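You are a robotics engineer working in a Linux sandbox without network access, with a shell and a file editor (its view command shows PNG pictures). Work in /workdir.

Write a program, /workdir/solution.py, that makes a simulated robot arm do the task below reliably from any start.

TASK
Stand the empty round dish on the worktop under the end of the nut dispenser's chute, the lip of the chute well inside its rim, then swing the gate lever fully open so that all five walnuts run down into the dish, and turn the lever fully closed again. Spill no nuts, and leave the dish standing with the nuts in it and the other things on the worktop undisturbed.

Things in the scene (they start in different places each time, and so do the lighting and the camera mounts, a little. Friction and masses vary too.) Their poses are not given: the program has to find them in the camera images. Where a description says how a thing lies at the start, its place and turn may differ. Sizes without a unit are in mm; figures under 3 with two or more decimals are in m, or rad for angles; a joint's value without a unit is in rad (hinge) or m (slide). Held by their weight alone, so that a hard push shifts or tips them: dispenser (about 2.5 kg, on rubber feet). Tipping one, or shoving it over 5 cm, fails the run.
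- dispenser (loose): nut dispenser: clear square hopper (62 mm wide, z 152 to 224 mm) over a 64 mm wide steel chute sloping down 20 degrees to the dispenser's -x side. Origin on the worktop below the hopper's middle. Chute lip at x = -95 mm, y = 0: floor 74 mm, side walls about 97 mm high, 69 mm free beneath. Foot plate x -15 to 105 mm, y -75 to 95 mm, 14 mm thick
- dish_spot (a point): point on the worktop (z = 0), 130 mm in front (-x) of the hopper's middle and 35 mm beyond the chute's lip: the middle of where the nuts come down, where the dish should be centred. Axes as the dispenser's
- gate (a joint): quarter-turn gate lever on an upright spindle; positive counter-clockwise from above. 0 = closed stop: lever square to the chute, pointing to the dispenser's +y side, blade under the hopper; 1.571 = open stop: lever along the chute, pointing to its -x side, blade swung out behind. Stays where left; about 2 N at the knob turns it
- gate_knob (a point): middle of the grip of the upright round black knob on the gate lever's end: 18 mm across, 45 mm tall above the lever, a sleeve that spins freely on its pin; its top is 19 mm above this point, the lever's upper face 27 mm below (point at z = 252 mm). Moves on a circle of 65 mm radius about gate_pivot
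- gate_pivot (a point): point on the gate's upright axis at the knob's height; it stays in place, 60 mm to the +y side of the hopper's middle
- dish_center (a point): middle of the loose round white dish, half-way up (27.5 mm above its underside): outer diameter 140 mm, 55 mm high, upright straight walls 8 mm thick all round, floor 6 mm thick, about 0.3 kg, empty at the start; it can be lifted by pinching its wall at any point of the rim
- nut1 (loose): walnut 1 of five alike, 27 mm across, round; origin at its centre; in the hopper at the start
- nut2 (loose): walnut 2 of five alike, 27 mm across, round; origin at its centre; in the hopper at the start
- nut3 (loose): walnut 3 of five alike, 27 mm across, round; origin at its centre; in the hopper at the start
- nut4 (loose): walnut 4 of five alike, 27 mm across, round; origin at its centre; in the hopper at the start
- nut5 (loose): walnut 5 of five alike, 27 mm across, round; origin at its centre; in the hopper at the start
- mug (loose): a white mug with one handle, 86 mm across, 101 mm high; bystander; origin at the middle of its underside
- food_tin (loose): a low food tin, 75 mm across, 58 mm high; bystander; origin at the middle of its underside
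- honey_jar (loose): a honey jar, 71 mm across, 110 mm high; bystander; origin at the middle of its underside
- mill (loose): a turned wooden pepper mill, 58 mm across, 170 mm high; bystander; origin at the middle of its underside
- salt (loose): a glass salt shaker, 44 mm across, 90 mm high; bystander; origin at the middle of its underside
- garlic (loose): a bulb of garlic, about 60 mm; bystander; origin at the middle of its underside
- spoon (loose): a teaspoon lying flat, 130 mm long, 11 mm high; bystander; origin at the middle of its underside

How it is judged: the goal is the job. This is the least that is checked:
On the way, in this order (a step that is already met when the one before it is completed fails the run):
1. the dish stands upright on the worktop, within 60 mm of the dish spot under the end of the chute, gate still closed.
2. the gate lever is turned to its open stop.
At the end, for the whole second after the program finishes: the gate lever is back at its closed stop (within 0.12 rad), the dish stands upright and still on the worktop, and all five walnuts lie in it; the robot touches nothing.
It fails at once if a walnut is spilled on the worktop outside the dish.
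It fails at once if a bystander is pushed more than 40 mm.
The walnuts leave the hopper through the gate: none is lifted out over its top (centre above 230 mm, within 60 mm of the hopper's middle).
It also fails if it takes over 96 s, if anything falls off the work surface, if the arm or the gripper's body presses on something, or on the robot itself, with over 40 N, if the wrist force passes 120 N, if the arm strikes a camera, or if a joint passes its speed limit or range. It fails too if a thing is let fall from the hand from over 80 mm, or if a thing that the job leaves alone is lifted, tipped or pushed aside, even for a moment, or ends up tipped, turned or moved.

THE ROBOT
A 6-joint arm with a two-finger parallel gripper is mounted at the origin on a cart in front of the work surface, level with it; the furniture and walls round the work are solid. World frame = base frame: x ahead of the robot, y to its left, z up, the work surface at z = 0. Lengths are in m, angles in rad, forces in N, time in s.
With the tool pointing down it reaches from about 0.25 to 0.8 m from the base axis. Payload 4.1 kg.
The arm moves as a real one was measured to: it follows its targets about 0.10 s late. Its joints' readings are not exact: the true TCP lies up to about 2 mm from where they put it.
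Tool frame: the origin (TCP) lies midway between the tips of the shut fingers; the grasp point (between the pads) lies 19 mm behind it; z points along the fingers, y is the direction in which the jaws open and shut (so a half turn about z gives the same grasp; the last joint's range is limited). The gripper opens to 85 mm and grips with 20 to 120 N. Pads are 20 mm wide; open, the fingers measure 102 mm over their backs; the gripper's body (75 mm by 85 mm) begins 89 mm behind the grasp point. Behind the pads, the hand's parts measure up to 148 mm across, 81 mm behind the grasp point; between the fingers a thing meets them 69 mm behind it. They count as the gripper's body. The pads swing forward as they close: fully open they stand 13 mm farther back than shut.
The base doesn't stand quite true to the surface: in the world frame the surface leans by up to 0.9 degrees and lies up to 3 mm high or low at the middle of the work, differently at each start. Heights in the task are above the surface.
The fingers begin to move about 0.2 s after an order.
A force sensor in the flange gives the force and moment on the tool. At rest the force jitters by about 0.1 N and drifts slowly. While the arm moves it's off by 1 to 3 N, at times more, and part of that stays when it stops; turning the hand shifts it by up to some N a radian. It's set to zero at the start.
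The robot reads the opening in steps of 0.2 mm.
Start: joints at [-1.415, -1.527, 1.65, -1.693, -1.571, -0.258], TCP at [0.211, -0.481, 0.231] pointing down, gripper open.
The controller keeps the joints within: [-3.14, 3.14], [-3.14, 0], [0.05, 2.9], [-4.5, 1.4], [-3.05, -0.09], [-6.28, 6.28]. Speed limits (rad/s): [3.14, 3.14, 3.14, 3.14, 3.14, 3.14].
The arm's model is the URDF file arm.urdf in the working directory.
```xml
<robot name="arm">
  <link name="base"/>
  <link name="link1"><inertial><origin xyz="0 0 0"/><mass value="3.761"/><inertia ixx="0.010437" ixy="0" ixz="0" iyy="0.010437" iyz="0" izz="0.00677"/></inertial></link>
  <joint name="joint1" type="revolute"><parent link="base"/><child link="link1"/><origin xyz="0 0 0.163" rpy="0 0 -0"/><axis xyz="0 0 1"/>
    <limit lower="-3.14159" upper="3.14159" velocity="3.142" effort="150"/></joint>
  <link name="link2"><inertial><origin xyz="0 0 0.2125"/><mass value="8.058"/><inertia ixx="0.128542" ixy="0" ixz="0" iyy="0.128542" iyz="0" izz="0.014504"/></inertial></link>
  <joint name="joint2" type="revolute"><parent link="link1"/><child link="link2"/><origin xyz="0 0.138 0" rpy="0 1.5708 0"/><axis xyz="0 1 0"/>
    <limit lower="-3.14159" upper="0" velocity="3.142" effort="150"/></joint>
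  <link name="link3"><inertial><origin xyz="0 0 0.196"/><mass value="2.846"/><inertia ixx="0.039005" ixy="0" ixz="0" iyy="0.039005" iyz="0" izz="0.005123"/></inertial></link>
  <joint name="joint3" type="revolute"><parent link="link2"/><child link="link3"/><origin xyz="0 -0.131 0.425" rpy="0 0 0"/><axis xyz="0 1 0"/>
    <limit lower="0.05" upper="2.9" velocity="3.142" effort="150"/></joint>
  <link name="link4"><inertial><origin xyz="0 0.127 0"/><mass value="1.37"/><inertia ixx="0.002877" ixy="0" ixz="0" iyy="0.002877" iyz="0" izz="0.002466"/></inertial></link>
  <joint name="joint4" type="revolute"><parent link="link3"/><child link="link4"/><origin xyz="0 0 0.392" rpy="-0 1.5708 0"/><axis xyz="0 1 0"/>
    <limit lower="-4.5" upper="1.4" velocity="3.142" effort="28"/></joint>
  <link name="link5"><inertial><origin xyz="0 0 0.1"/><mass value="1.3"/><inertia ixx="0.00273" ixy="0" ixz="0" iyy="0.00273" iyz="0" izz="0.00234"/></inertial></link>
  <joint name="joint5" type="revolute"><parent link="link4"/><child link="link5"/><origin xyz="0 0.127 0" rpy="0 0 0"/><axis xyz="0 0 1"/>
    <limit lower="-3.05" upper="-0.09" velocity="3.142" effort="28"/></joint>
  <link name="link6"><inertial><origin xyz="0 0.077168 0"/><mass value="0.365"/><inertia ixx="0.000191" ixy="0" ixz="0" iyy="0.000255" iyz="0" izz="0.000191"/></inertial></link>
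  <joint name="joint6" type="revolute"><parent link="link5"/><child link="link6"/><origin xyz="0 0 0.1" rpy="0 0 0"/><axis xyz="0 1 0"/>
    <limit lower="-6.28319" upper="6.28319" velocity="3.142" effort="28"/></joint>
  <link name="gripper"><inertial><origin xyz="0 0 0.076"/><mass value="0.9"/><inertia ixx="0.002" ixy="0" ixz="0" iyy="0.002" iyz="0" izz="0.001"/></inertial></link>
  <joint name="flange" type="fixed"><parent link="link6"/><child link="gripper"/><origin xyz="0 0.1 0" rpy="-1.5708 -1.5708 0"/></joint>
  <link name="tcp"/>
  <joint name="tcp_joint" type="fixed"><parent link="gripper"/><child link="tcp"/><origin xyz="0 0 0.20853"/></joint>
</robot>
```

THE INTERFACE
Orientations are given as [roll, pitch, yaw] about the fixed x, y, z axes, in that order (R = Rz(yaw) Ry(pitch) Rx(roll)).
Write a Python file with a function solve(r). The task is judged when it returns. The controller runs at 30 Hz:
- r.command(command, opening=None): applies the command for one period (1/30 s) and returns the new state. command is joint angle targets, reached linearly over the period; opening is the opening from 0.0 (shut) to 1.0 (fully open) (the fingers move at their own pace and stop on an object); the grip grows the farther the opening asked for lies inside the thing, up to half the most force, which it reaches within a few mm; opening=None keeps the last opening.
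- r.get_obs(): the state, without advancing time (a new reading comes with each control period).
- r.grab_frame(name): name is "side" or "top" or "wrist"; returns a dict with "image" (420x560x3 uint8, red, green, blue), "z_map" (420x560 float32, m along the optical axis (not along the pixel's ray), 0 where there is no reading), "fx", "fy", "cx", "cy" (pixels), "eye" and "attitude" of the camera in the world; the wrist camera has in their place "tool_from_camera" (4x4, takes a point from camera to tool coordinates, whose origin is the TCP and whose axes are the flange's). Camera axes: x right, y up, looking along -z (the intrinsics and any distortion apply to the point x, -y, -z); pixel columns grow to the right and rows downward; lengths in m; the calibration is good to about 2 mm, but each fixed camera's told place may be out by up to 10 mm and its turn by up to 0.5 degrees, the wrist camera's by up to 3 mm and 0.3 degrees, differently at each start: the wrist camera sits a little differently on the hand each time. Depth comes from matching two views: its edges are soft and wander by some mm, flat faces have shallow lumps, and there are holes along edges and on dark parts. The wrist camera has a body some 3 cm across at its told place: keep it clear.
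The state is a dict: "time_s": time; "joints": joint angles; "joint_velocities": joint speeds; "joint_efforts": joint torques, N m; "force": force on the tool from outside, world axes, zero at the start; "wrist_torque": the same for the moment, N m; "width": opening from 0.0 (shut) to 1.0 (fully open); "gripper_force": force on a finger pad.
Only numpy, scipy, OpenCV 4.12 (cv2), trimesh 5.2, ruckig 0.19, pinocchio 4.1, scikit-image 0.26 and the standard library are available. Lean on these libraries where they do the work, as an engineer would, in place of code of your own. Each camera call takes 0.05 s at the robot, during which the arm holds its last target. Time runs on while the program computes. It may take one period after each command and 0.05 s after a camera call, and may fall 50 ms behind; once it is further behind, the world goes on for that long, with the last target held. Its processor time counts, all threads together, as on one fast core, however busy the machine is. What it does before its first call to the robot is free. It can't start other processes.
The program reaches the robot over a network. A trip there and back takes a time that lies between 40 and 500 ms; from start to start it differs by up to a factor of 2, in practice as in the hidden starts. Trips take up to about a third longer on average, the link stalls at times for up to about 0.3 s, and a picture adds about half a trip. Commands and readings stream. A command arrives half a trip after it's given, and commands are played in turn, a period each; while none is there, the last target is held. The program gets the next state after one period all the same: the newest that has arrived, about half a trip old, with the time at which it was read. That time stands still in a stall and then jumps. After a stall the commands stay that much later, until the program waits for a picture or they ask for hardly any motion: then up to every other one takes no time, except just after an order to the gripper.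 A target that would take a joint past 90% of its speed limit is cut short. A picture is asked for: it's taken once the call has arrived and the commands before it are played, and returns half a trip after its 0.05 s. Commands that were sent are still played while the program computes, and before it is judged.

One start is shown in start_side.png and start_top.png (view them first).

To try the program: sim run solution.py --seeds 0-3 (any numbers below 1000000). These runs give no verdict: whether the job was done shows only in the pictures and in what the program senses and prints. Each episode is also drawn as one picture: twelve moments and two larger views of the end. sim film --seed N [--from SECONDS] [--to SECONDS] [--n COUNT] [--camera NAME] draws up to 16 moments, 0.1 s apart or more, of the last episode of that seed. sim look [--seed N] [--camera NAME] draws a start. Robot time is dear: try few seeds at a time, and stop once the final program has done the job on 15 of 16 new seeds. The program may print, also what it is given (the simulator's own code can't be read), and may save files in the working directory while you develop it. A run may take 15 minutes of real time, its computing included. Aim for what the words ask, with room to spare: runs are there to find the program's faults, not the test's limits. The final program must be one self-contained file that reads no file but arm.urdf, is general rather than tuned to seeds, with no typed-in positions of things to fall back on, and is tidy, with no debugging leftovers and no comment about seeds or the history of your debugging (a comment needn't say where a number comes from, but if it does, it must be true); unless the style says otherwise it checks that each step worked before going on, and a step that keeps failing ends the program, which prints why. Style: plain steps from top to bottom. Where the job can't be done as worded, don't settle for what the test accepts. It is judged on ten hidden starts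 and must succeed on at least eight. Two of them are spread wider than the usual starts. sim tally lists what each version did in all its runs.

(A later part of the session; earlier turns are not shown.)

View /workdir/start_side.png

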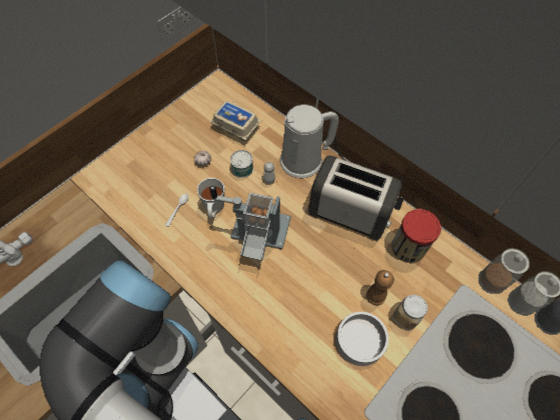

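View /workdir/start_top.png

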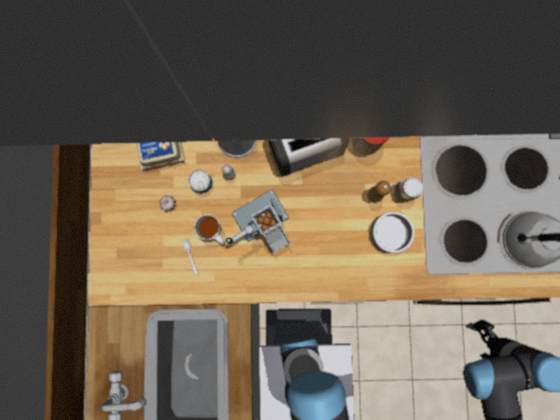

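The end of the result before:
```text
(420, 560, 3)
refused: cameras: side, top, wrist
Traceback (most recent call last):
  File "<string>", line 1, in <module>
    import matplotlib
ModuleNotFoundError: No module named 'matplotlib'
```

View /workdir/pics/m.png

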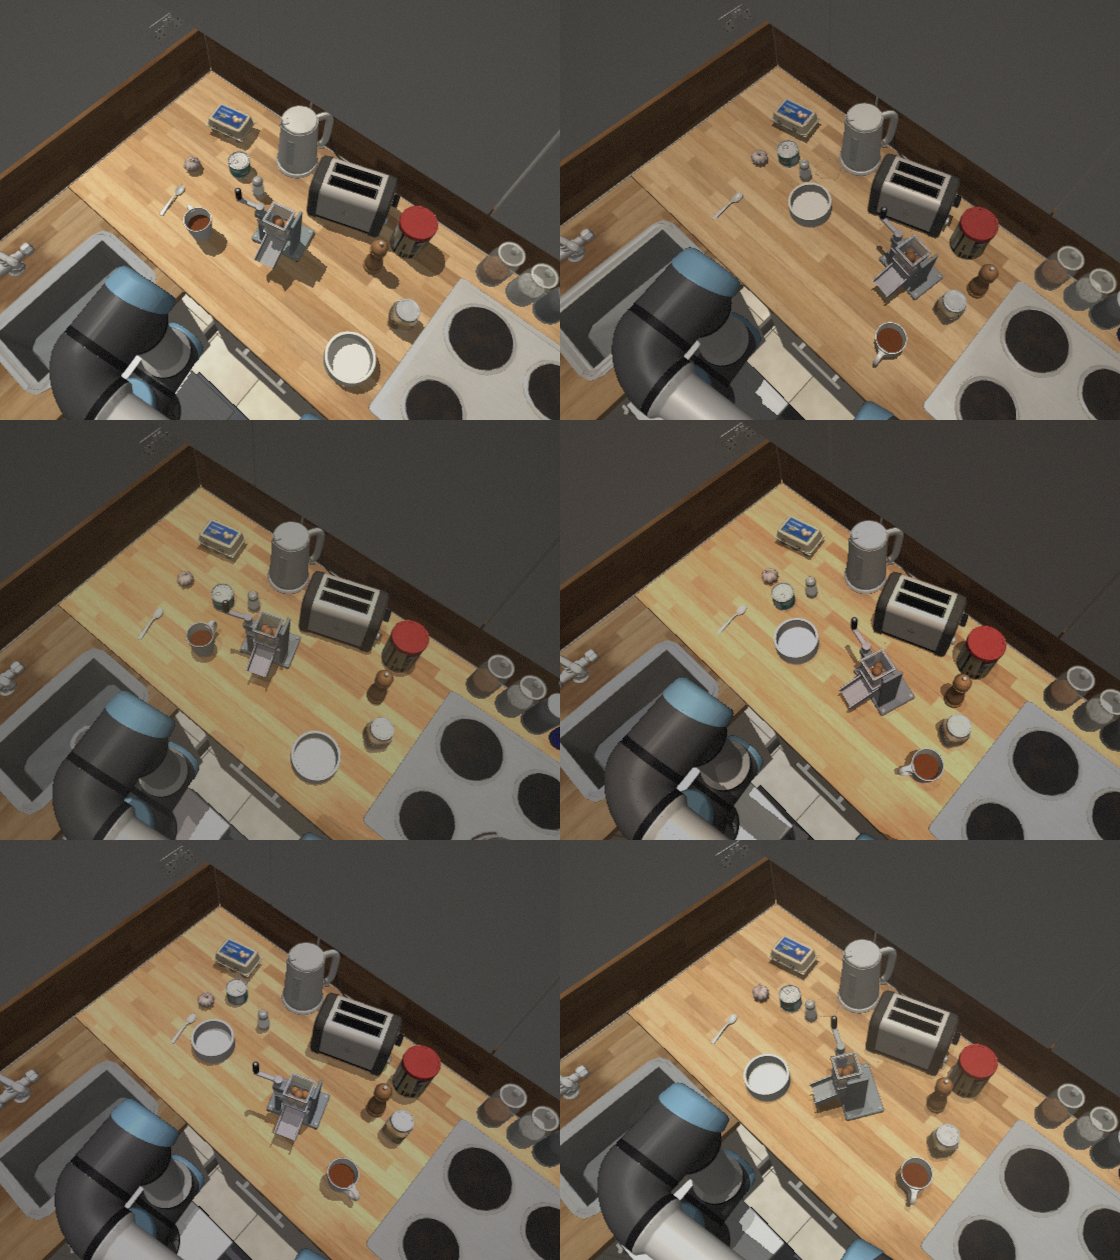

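```bash
cd /workdir; cat > util.py <<'E'
import pickle,glob,numpy as np,cv2
from scipy.spatial.transform import Rotation as Rot
def cloud(f,T=None):
    z=f['z_map'];v,u=np.indices(z.shape)
    P=np.stack([(u-f['cx'])/f['fx']*z,-(v-f['cy'])/f['fy']*z,-z],-1)
    if T is None:
        R=Rot.from_euler('xyz',f['attitude']).as_matrix();t=f['eye']
    else:
        M=T@f['tool_from_camera'];R=M[:3,:3];t=M[:3,3]
    P=P@R.T+t;P[z<=0]=np.nan
    return P
def col(h,lo=-0.02,hi=0.3):
    im=cv2.applyColorMap(np.clip(np.nan_to_num((h-lo)/(hi-lo))*255,0,255).astype(np.uint8),cv2.COLORMAP_TURBO);im[np.isnan(h)]=0;return im
def hmap(P,x=(0.1,1.1),y=(-0.7,0.7),res=0.003,zmax=0.45):
    P=P.reshape(-1,3);P=P[np.isfinite(P[:,0])];P=P[P[:,2]<zmax]
    H=np.full((int((x[1]-x[0])/res),int((y[1]-y[0])/res)),-9.)
    i=((x[1]-P[:,0])/res).astype(int);j=((y[1]-P[:,1])/res).astype(int)
    k=(i>=0)&(j>=0)&(i<H.shape[0])&(j<H.shape[1])
    np.maximum.at(H,(i[k],j[k]),P[k,2]);H[H<-8]=np.nan;return H
E
python -c "
from util import *
rows=[]
for fn in sorted(glob.glob('data/cap*')):
    d=pickle.load(open(fn,'rb'))
    a=[col(cloud(d[n])[...,2]) for n in('side','top')]
    rows.append(np.hstack(a+[d['wrist']['image'][...,::-1]]))
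    P=cloud(d['top']); k=P[...,2]>0.45
    print(np.nanpercentile(P[:130,100:500].reshape(-1,3),[1,5,50,95,99],axis=0))
    P=cloud(d['side']).reshape(-1,3);k=(P[:,2]>0.3)&(P[:,0]>0.45)
    for z in np.arange(.3,1.3,.05):
        kk=k&(P[:,2]>z)&(P[:,2]<z+.05)
        if kk.any():print(round(z,2),kk.sum(),np.percentile(P[kk,0],[1,50,99]))
cv2.imwrite('pics/m.png',np.vstack(rows))
"
```

View /workdir/pics/m.png

```text
[[ 0.72249326 -0.2591066   0.71962514]
 [ 0.72339824 -0.18730872  0.75160297]
 [ 0.72571711  0.05323841  0.98353055]
 [ 0.72783942  0.28986383  1.10503457]
 [ 0.72950911  0.35635832  1.11291627]]
0.3 1876 [0.45392832 0.66541703 0.89825311]
0.35 1865 [0.45376919 0.63257716 0.85907889]
0.4 1665 [0.45220355 0.59477078 0.80729569]
0.45 1451 [0.45202688 0.56558207 0.7781592 ]
0.5 1249 [0.45173598 0.53807906 0.74850065]
0.55 5912 [0.45748528 0.7146015  0.72452844]
0.6 7449 [0.71125768 0.71497256 0.72169331]
0.65 7456 [0.71235892 0.71575836 0.72227139]
0.7 7316 [0.71286066 0.71612064 0.72789443]
0.75 7061 [0.71326603 0.71649427 0.72820999]
0.8 6152 [0.71364159 0.71707362 0.72043442]
0.85 4555 [0.71436623 0.71738671 0.72047615]
0.9 1609 [0.71479394 0.71750391 0.72047843]
[[ 0.71992    -0.29550302  0.65506497]
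 [ 0.72087789 -0.21202353  0.69673088]
 [ 0.72478815  0.04748519  0.95429505]
 [ 0.72702958  0.28564649  1.08429898]
 [ 0.72795846  0.35085057  1.09282281]]
0.3 1805 [0.45441728 0.65230084 0.88892153]
0.35 1678 [0.45252608 0.6098902  0.82047388]
0.4 1439 [0.45220347 0.57601359 0.74606553]
0.45 1216 [0.45203652 0.54043433 0.77771316]
0.5 1006 [0.45145203 0.51791739 0.76197063]
0.55 5001 [0.45847212 0.72585708 0.73626635]
0.6 7019 [0.72058136 0.72660612 0.7323976 ]
0.65 7153 [0.72342434 0.72710102 0.73405071]
0.7 7114 [0.7239546  0.72781498 0.73561691]
0.75 6875 [0.72558175 0.72857249 0.74207249]
0.8 6250 [0.72631163 0.72928607 0.73282607]
0.85 5092 [0.72668632 0.72984653 0.73318441]
0.9 2829 [0.72756098 0.73051714 0.73340271]
0.95 161 [0.72831196 0.73067657 0.73316085]
```

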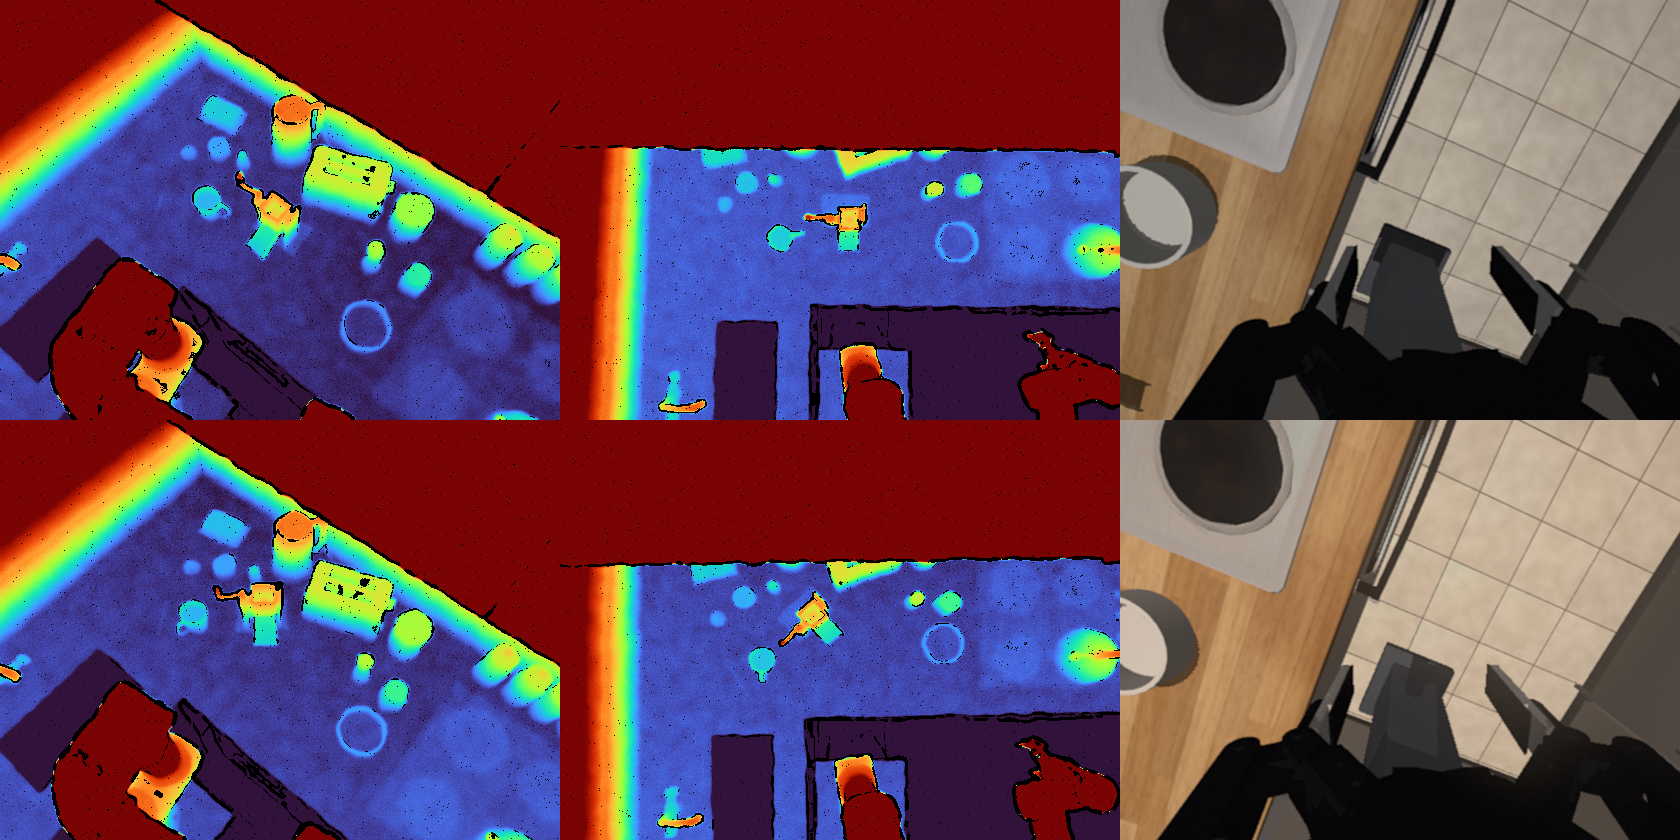

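```bash
cd /workdir; python -c "
from util import *
rows=[]
for fn in sorted(glob.glob('data/cap*')):
    d=pickle.load(open(fn,'rb'))
    a=[]
    for n in('side','top'):
        im=cv2.resize(col(hmap(cloud(d[n]),res=0.004)),None,fx=2.5,fy=2.5,interpolation=0)
        for x in np.arange(.2,1.1,.1):
            v=int((1.1-x)/.0016);cv2.line(im,(0,v),(900,v),(90,90,90),1);cv2.putText(im,'%.1f'%x,(0,v),0,.4,(255,255,255))
        for y in np.arange(-.6,.7,.1):
            u=int((.7-y)/.0016);cv2.line(im,(u,0),(u,900),(90,90,90),1);cv2.putText(im,'%.1f'%y,(u,10),0,.4,(255,255,255))
        a.append(im)
    rows.append(np.hstack(a))
cv2.imwrite('pics/m.png',np.vstack(rows))
"; for s in 3 5 7 8 9 10 11 12 13; do sim look --seed $s --camera top; done;python -c "
import cv2,numpy as np
ims=[cv2.imread(f'pics/look_{i}.png')[100:340] for i in range(7,16)]
cv2.imwrite('pics/m2.png',np.vstack([np.hstack(ims[i:i+3]) for i in (0,3,6)]))
"
```

View /workdir/pics/m.png

View /workdir/pics/m2.png

```text
picture: /workdir/pics/look_8.png
picture: /workdir/pics/look_9.png
picture: /workdir/pics/look_10.png
picture: /workdir/pics/look_11.png
picture: /workdir/pics/look_12.png
picture: /workdir/pics/look_13.png
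picture: /workdir/pics/look_14.png
picture: /workdir/pics/look_15.png
picture: /workdir/pics/look_16.png
[ WARN:0@0.019] global loadsave.cpp:275 findDecoder imread_('pics/look_7.png'): can't open/read file: check file path/integrity
Traceback (most recent call last):
  File "<string>", line 3, in <module>
    ims=[cv2.imread(f'pics/look_{i}.png')[100:340] for i in range(7,16)]
         ~~~~~~~~~~~~~~~~~~~~~~~~~~~~~~~~^^^^^^^^^
TypeError: 'NoneType' object is not subscriptable
```

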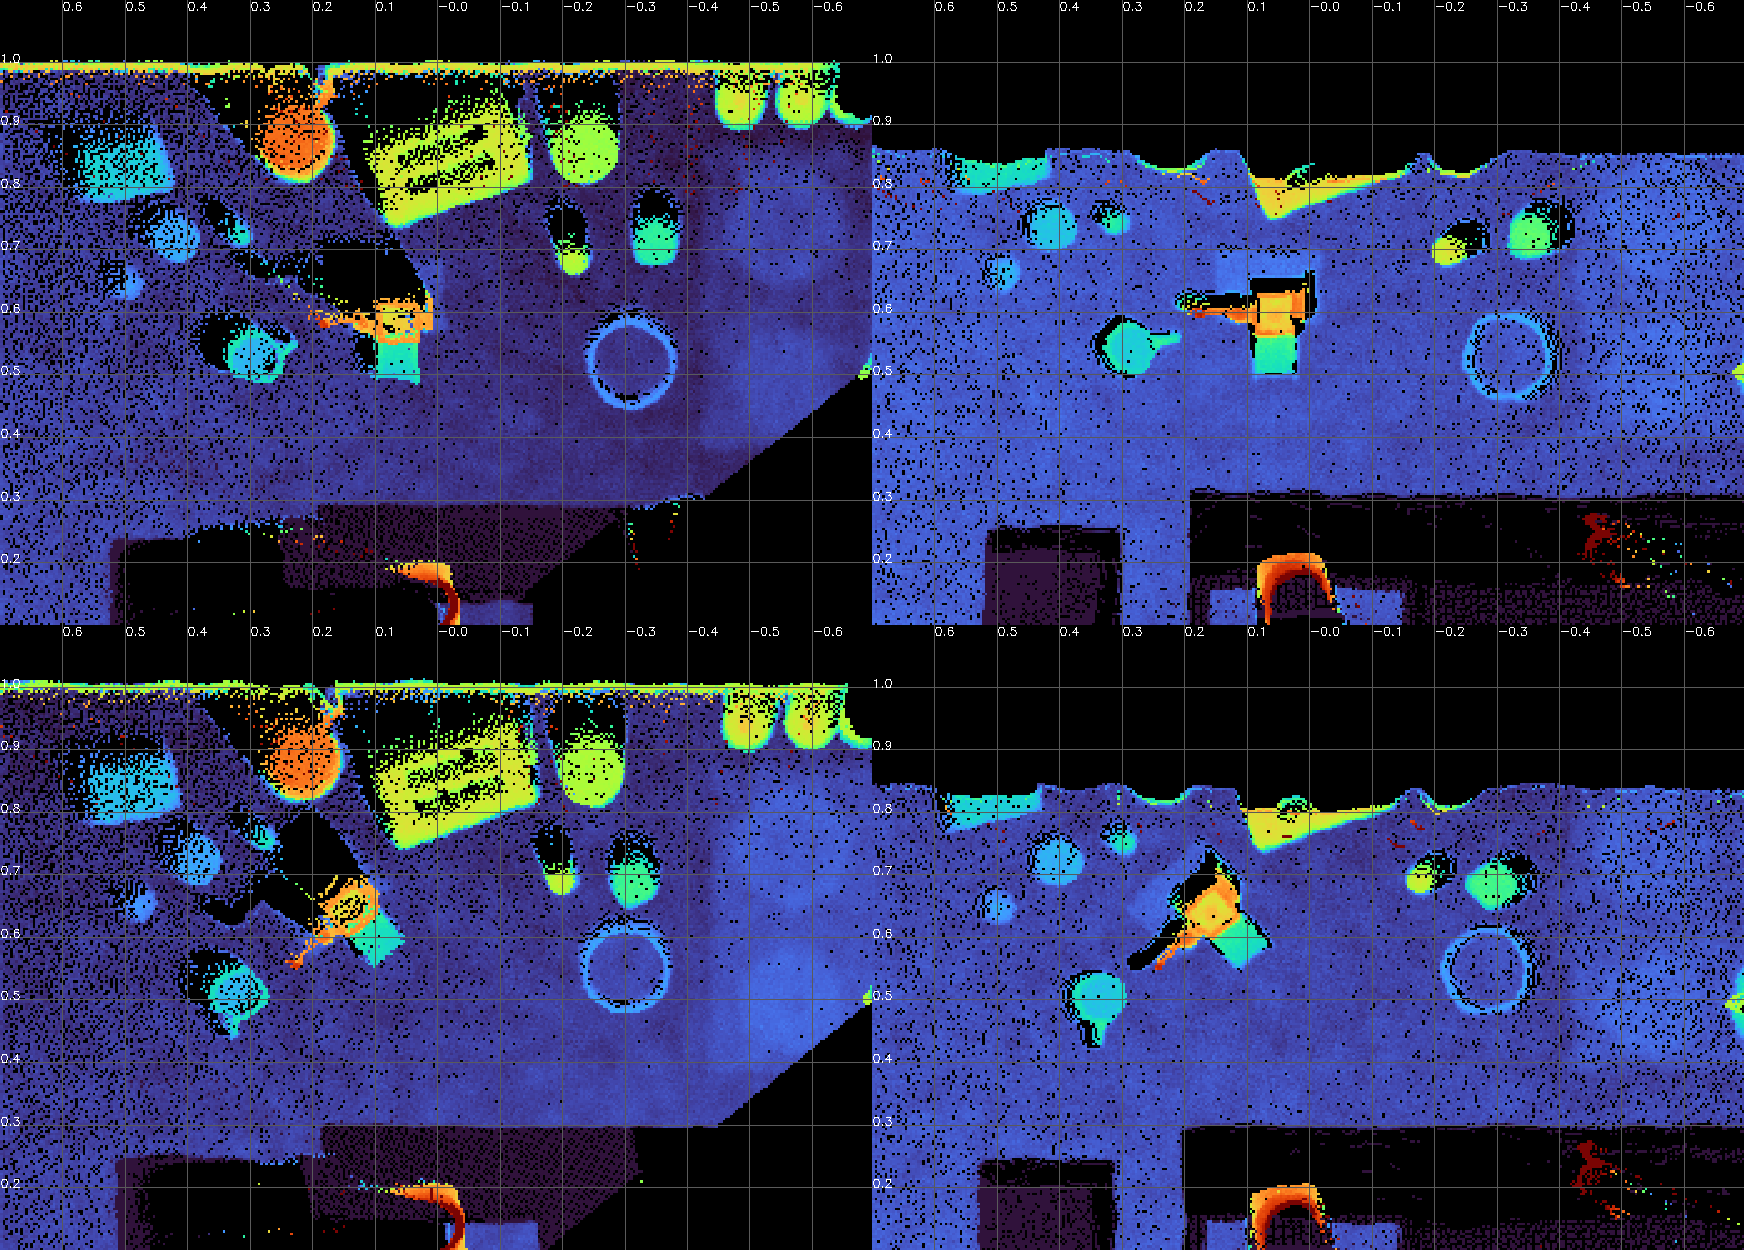

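```text
The path /workdir/pics/m2.png does not exist. Please provide a valid path.
```

```bash
cd /workdir; python -c "
import cv2,numpy as np
ims=[cv2.imread(f'pics/look_{i}.png')[100:340] for i in range(8,17)]
cv2.imwrite('pics/m2.png',np.vstack([np.hstack(ims[i:i+3]) for i in (0,3,6)]))
"
```

View /workdir/pics/m2.png

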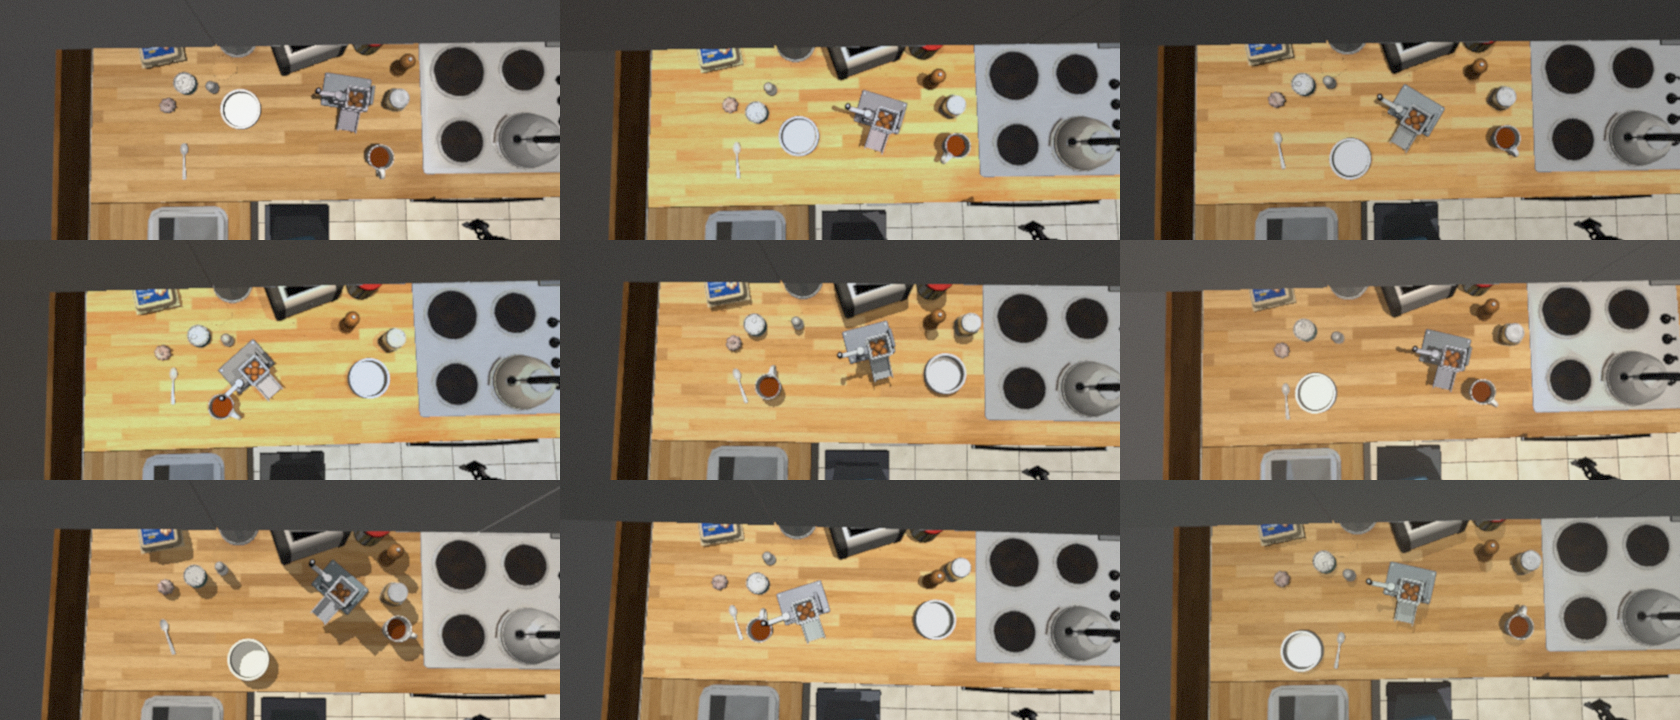

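```bash
cd /workdir; cat > base.py <<'E'
import cv2
import numpy as np
import pinocchio as pin
from scipy.optimize import least_squares
from scipy.spatial.transform import Rotation

DT = 1 / 30
MODEL = pin.buildModelFromUrdf("arm.urdf")
DATA = MODEL.createData()
TCP = MODEL.getFrameId("tcp")
def fk(q):
    pin.framesForwardKinematics(MODEL, DATA, np.asarray(q, float))
    return DATA.oMf[TCP].homogeneous.copy()
def rot(pose):
    return (Rotation.from_rotvec([-pose[5], pose[4], 0]) * Rotation.from_euler("xz", [np.pi, pose[3]])).as_matrix()
def ik(pose,q):
    goal=pin.SE3(rot(pose),np.array(pose[:3]))
    for _ in range(30):
        J=pin.computeFrameJacobian(MODEL,DATA,q,TCP)
        pin.framesForwardKinematics(MODEL,DATA,q)
        e=pin.log6(DATA.oMf[TCP].actInv(goal)).vector
        if np.abs(e).max()<1e-6: return q
        q=q+np.linalg.solve(J,e)
    raise RuntimeError
def cloud(f,T=None):
    z=f['z_map'];v,u=np.indices(z.shape)
    P=np.stack([(u-f['cx'])/f['fx']*z,-(v-f['cy'])/f['fy']*z,-z],-1)
    if T is None:
        R=Rotation.from_euler('xyz',f['attitude']).as_matrix();t=f['eye']
    else:
        M=T@f['tool_from_camera'];R=M[:3,:3];t=M[:3,3]
    return (P@R.T+t)[z>0]
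E
cat base.py > cap2.py; cat >> cap2.py <<'E'
import pickle,time
def solve(r):
    o=r.get_obs(); q=o['joints']; T=fk(q)
    d={n:r.grab_frame(n) for n in ("side","top")}
    P=cloud(d['top']); k=(P[:,2]>0.2)&(P[:,2]<0.26)&(P[:,0]>0.4)&(P[:,0]<0.72)&(abs(P[:,1])<0.45)
    c=np.median(P[k],0); print(c)
    pose=np.r_[T[:3,3],np.arctan2(T[1,0],T[0,0]),0,0]; print(pose)
    def move(g,t):
        nonlocal pose,q
        g=np.array(g,float)
        for s in np.linspace(0,1,int(t*30)):
            s=s**3*(10-15*s+6*s*s)
            q=ik(pose+(g-pose)*s,q); r.command(q)
        pose=g
        for _ in range(10): r.command(q)
    d['views']=[]
    def snap():
        t0=r.get_obs()['time_s'];f=r.grab_frame('wrist'); o=r.get_obs(); f['T']=fk(o['joints']); d['views'].append(f); print(t0,o['time_s'],(o['joints']-q).round(5),o['force'].round(2))
    move([0.3,-0.4,0.34,pose[3],0,0],1.2)
    x=min(c[0],0.66)
    move([x-0.09,c[1]+0.03,0.34,0,0,0],3); snap()
    move([x-0.09,c[1]+0.03,0.32,0,-0.35,0],1.2); snap()
    move([x-0.06,c[1]-0.03,0.32,np.pi/2,0,0],2); snap()
    move([x-0.06,c[1]+0.11,0.32,-np.pi/2,0,0],3); snap()
    pickle.dump(d,open('data/v_%d.pkl'%time.time_ns(),'wb'))
E
python -c "
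from base import *
T=fk([-1.415, -1.527, 1.65, -1.693, -1.571, -0.258]);print(T.round(3));print(rot([0,0,0,0,-.35,0]).round(2))"
```

```text
[[ 0.402 -0.916 -0.     0.211]
 [-0.916 -0.402  0.001 -0.48 ]
 [-0.001 -0.    -1.     0.231]
 [ 0.     0.     0.     1.   ]]
[[ 0.94 -0.    0.34]
 [ 0.   -1.   -0.  ]
 [ 0.34  0.   -0.94]]
```

```bash
cd /workdir; sim run cap2.py --seeds 2-3; python -c "
from util import *
rows=[]
for fn in sorted(glob.glob('data/v_*')):
    d=pickle.load(open(fn,'rb'))
    rows.append(np.hstack([f['image'][...,::-1] for f in d['views']]))
    rows.append(np.hstack([col(cloud(f,f['T'])[...,2]) for f in d['views']]))
cv2.imwrite('pics/m.png',np.vstack(rows))
"
```

View /workdir/pics/m.png

```text
seed 2: ran (15.43 s)
  peaks (forces smoothed over 0.04 s; joint_speed as a share of its limit): {'wrist_N': 0.87, 'joint_speed': 0.68}
  printed:
    [0.59274477 0.07943804 0.21245211]
    [ 0.21110314 -0.48065682  0.23112946 -1.15698832  0.          0.        ]
    5.4667 5.8083 [-5.e-05 -5.e-05 -0.e+00 -4.e-05 -2.e-05  1.e-05] [-0.6   0.93  0.34]
    7.3333 7.65 [-0.e+00  4.e-05 -2.e-05 -4.e-05  1.e-05  1.e-05] [-0.76  1.19  0.66]
    10.0083 10.3833 [-2.e-05  0.e+00 -2.e-05  0.e+00  2.e-05  3.e-05] [-2.02  1.96 -0.08]
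    13.7167 14.0417 [ 2.e-05  2.e-05 -1.e-05  3.e-05 -3.e-05  3.e-05] [ 0.03 -0.59 -0.27]
seed 3: ran (15.77 s)
  peaks (forces smoothed over 0.04 s; joint_speed as a share of its limit): {'wrist_N': 1.02, 'joint_speed': 0.67}
  printed:
    [ 0.6444888  -0.16117625  0.21323707]
    [ 0.21111022 -0.4806765   0.23115435 -1.15698833  0.          0.        ]
    5.525 5.9333 [ 2.e-05  3.e-05 -2.e-05 -1.e-05  1.e-05  0.e+00] [-0.8  -0.15 -0.44]
    7.4667 7.8417 [ 1.e-05 -0.e+00 -1.e-05 -4.e-05  5.e-05  1.e-05] [-1.13  0.06 -0.36]
    10.175 10.6333 [ 2.e-05  3.e-05 -1.e-05 -3.e-05 -1.e-05 -2.e-05] [-2.06 -0.72 -0.36]
    13.95 14.3583 [ 2.e-05  1.e-05 -4.e-05  0.e+00  1.e-05  2.e-05] [-0.02 -0.66 -0.19]
seed 2 drawn, picture: /workdir/pics/film_4_2.png
seed 3 drawn, picture: /workdir/pics/film_4_3.png
2 run
```

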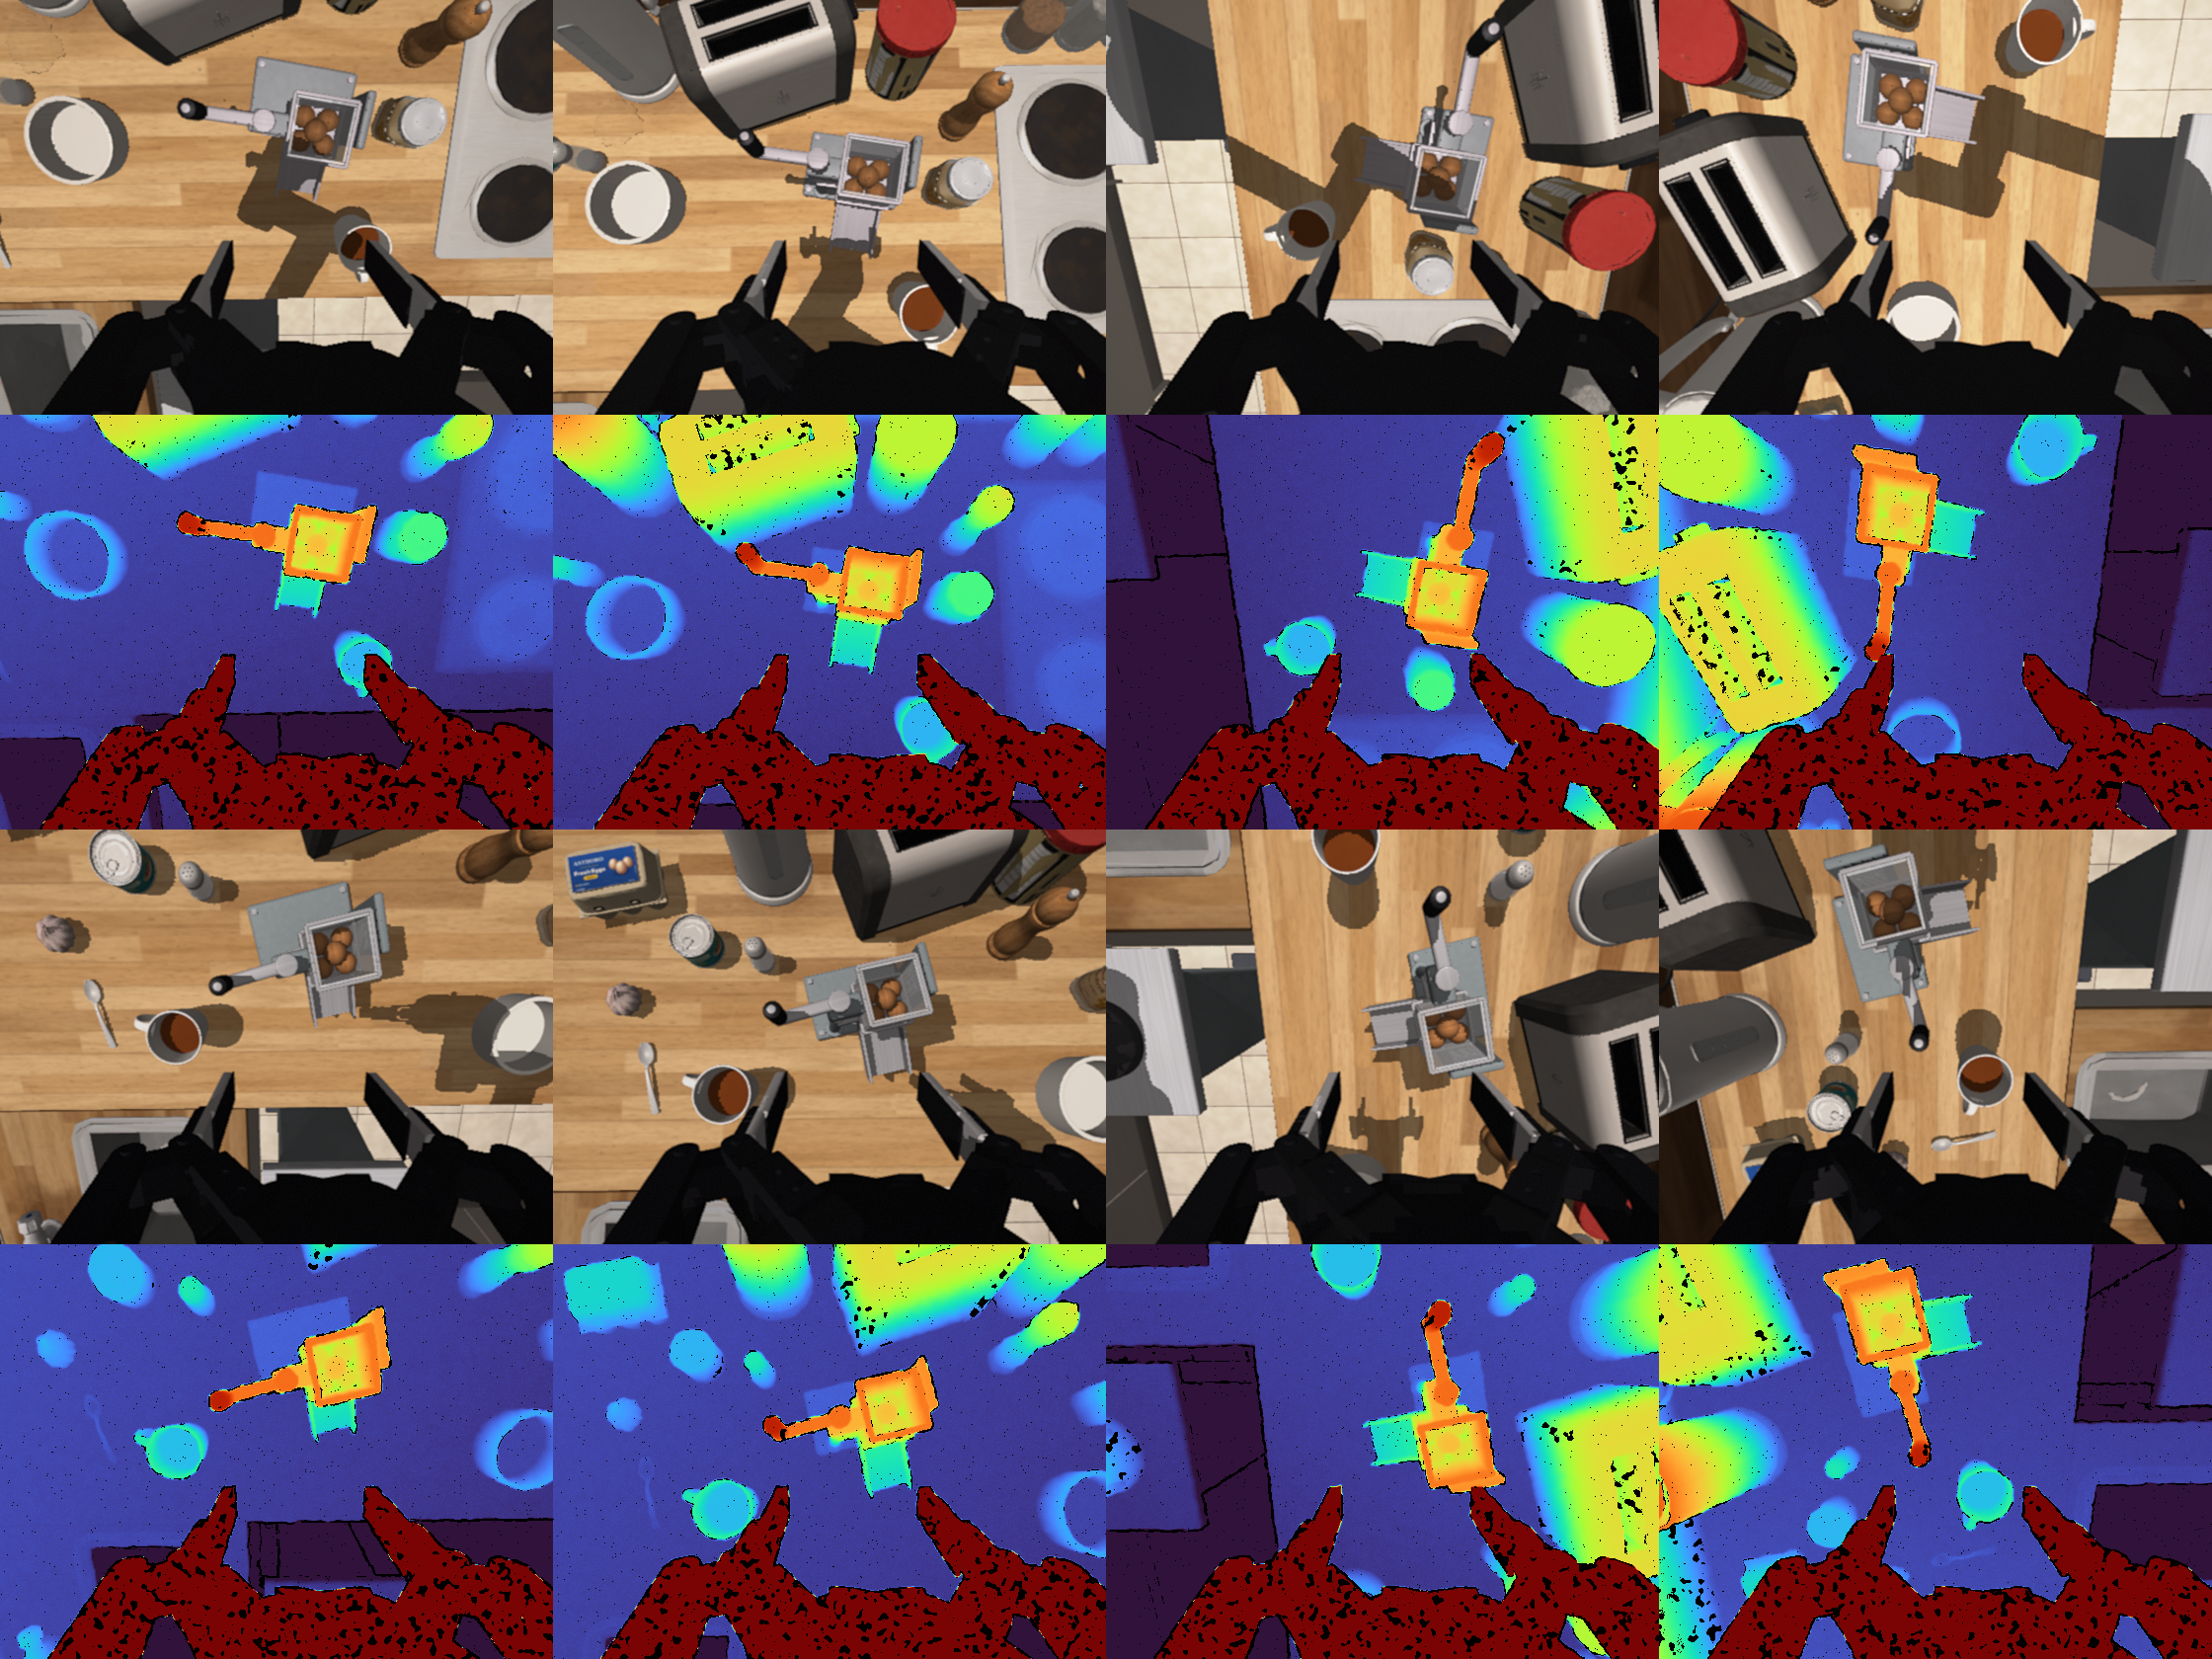

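```bash
cd /workdir; cat > t.py <<'E'
from util import *
rows=[]
for fn in sorted(glob.glob('data/v_*')):
    d=pickle.load(open(fn,'rb'));a=[]
    P=cloud(d['top']).reshape(-1,3); k=(P[:,2]>0.2)&(P[:,2]<0.26)&(P[:,0]>0.4)&(P[:,0]<0.72)&(abs(P[:,1])<0.45)
    c=np.median(P[k],0)
    for f in d['views']:
        P=cloud(f,f['T']).reshape(-1,3);P=P[np.isfinite(P[:,0])]
        Q=P[(abs(P[:,2])<0.02)&(P[:,0]>.32)&(P[:,1]>-.4)]
        for t in(0.008,.004,.002,.002):
            A=np.c_[Q[:,:2]-[.55,0],np.ones(len(Q))];w=np.linalg.lstsq(A,Q[:,2],rcond=None)[0];Q=Q[abs(A@w-Q[:,2])<t]
        P[:,2]-=np.c_[P[:,:2]-[.55,0],np.ones(len(P))]@w
        P=P[np.hypot(*(P[:,:2]-c[:2]).T)<.16]
        K=P[(P[:,2]>.262)&(P[:,2]<.28)]
        print(w.round(4),np.median(K,0).round(4),(np.percentile(K,3,0)+np.percentile(K,97,0)).round(4)/2,len(K))
        a.append(cv2.resize(col(hmap(P,(c[0]-.13,c[0]+.13),(c[1]-.09,c[1]+.15),res=0.0015,zmax=.285),0.16,.28),(480,520),interpolation=0))
    rows.append(np.hstack(a))
    rows.append(np.hstack([cv2.resize(f['image'][20:228,170:362,::-1],(480,520),interpolation=cv2.INTER_CUBIC) for f in d['views']]))
cv2.imwrite('pics/m.png',np.vstack(rows))
E
python t.py
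```

View /workdir/pics/m.png

```text
[ 0.0167  0.0066 -0.001 ] [ 0.6512 -0.0425  0.2707] [ 0.65165 -0.04135  0.2681 ] 324
[ 0.0166  0.0025 -0.0014] [ 0.6491 -0.0425  0.2707] [ 0.6505  -0.04185  0.26795] 292
[ 0.0153  0.0016 -0.0018] [ 0.6498 -0.0427  0.2703] [ 0.65055 -0.04195  0.2681 ] 519
[ 0.0212  0.0058 -0.0014] [ 0.6511 -0.0418  0.2709] [ 0.65145 -0.0411   0.2681 ] 255
[ 0.0056  0.0093 -0.0008] [0.56   0.1736 0.2707] [0.55935 0.17385 0.2681 ] 282
[ 0.0056  0.0064 -0.0011] [0.5581 0.1734 0.2708] [0.5585  0.1737  0.26795] 255
[ 0.0078  0.0107 -0.001 ] [0.5616 0.1724 0.2709] [0.56155 0.102   0.26885] 423
[ 0.004   0.0117 -0.0013] [0.5619 0.1771 0.2709] [0.5608  0.1783  0.26815] 256
```

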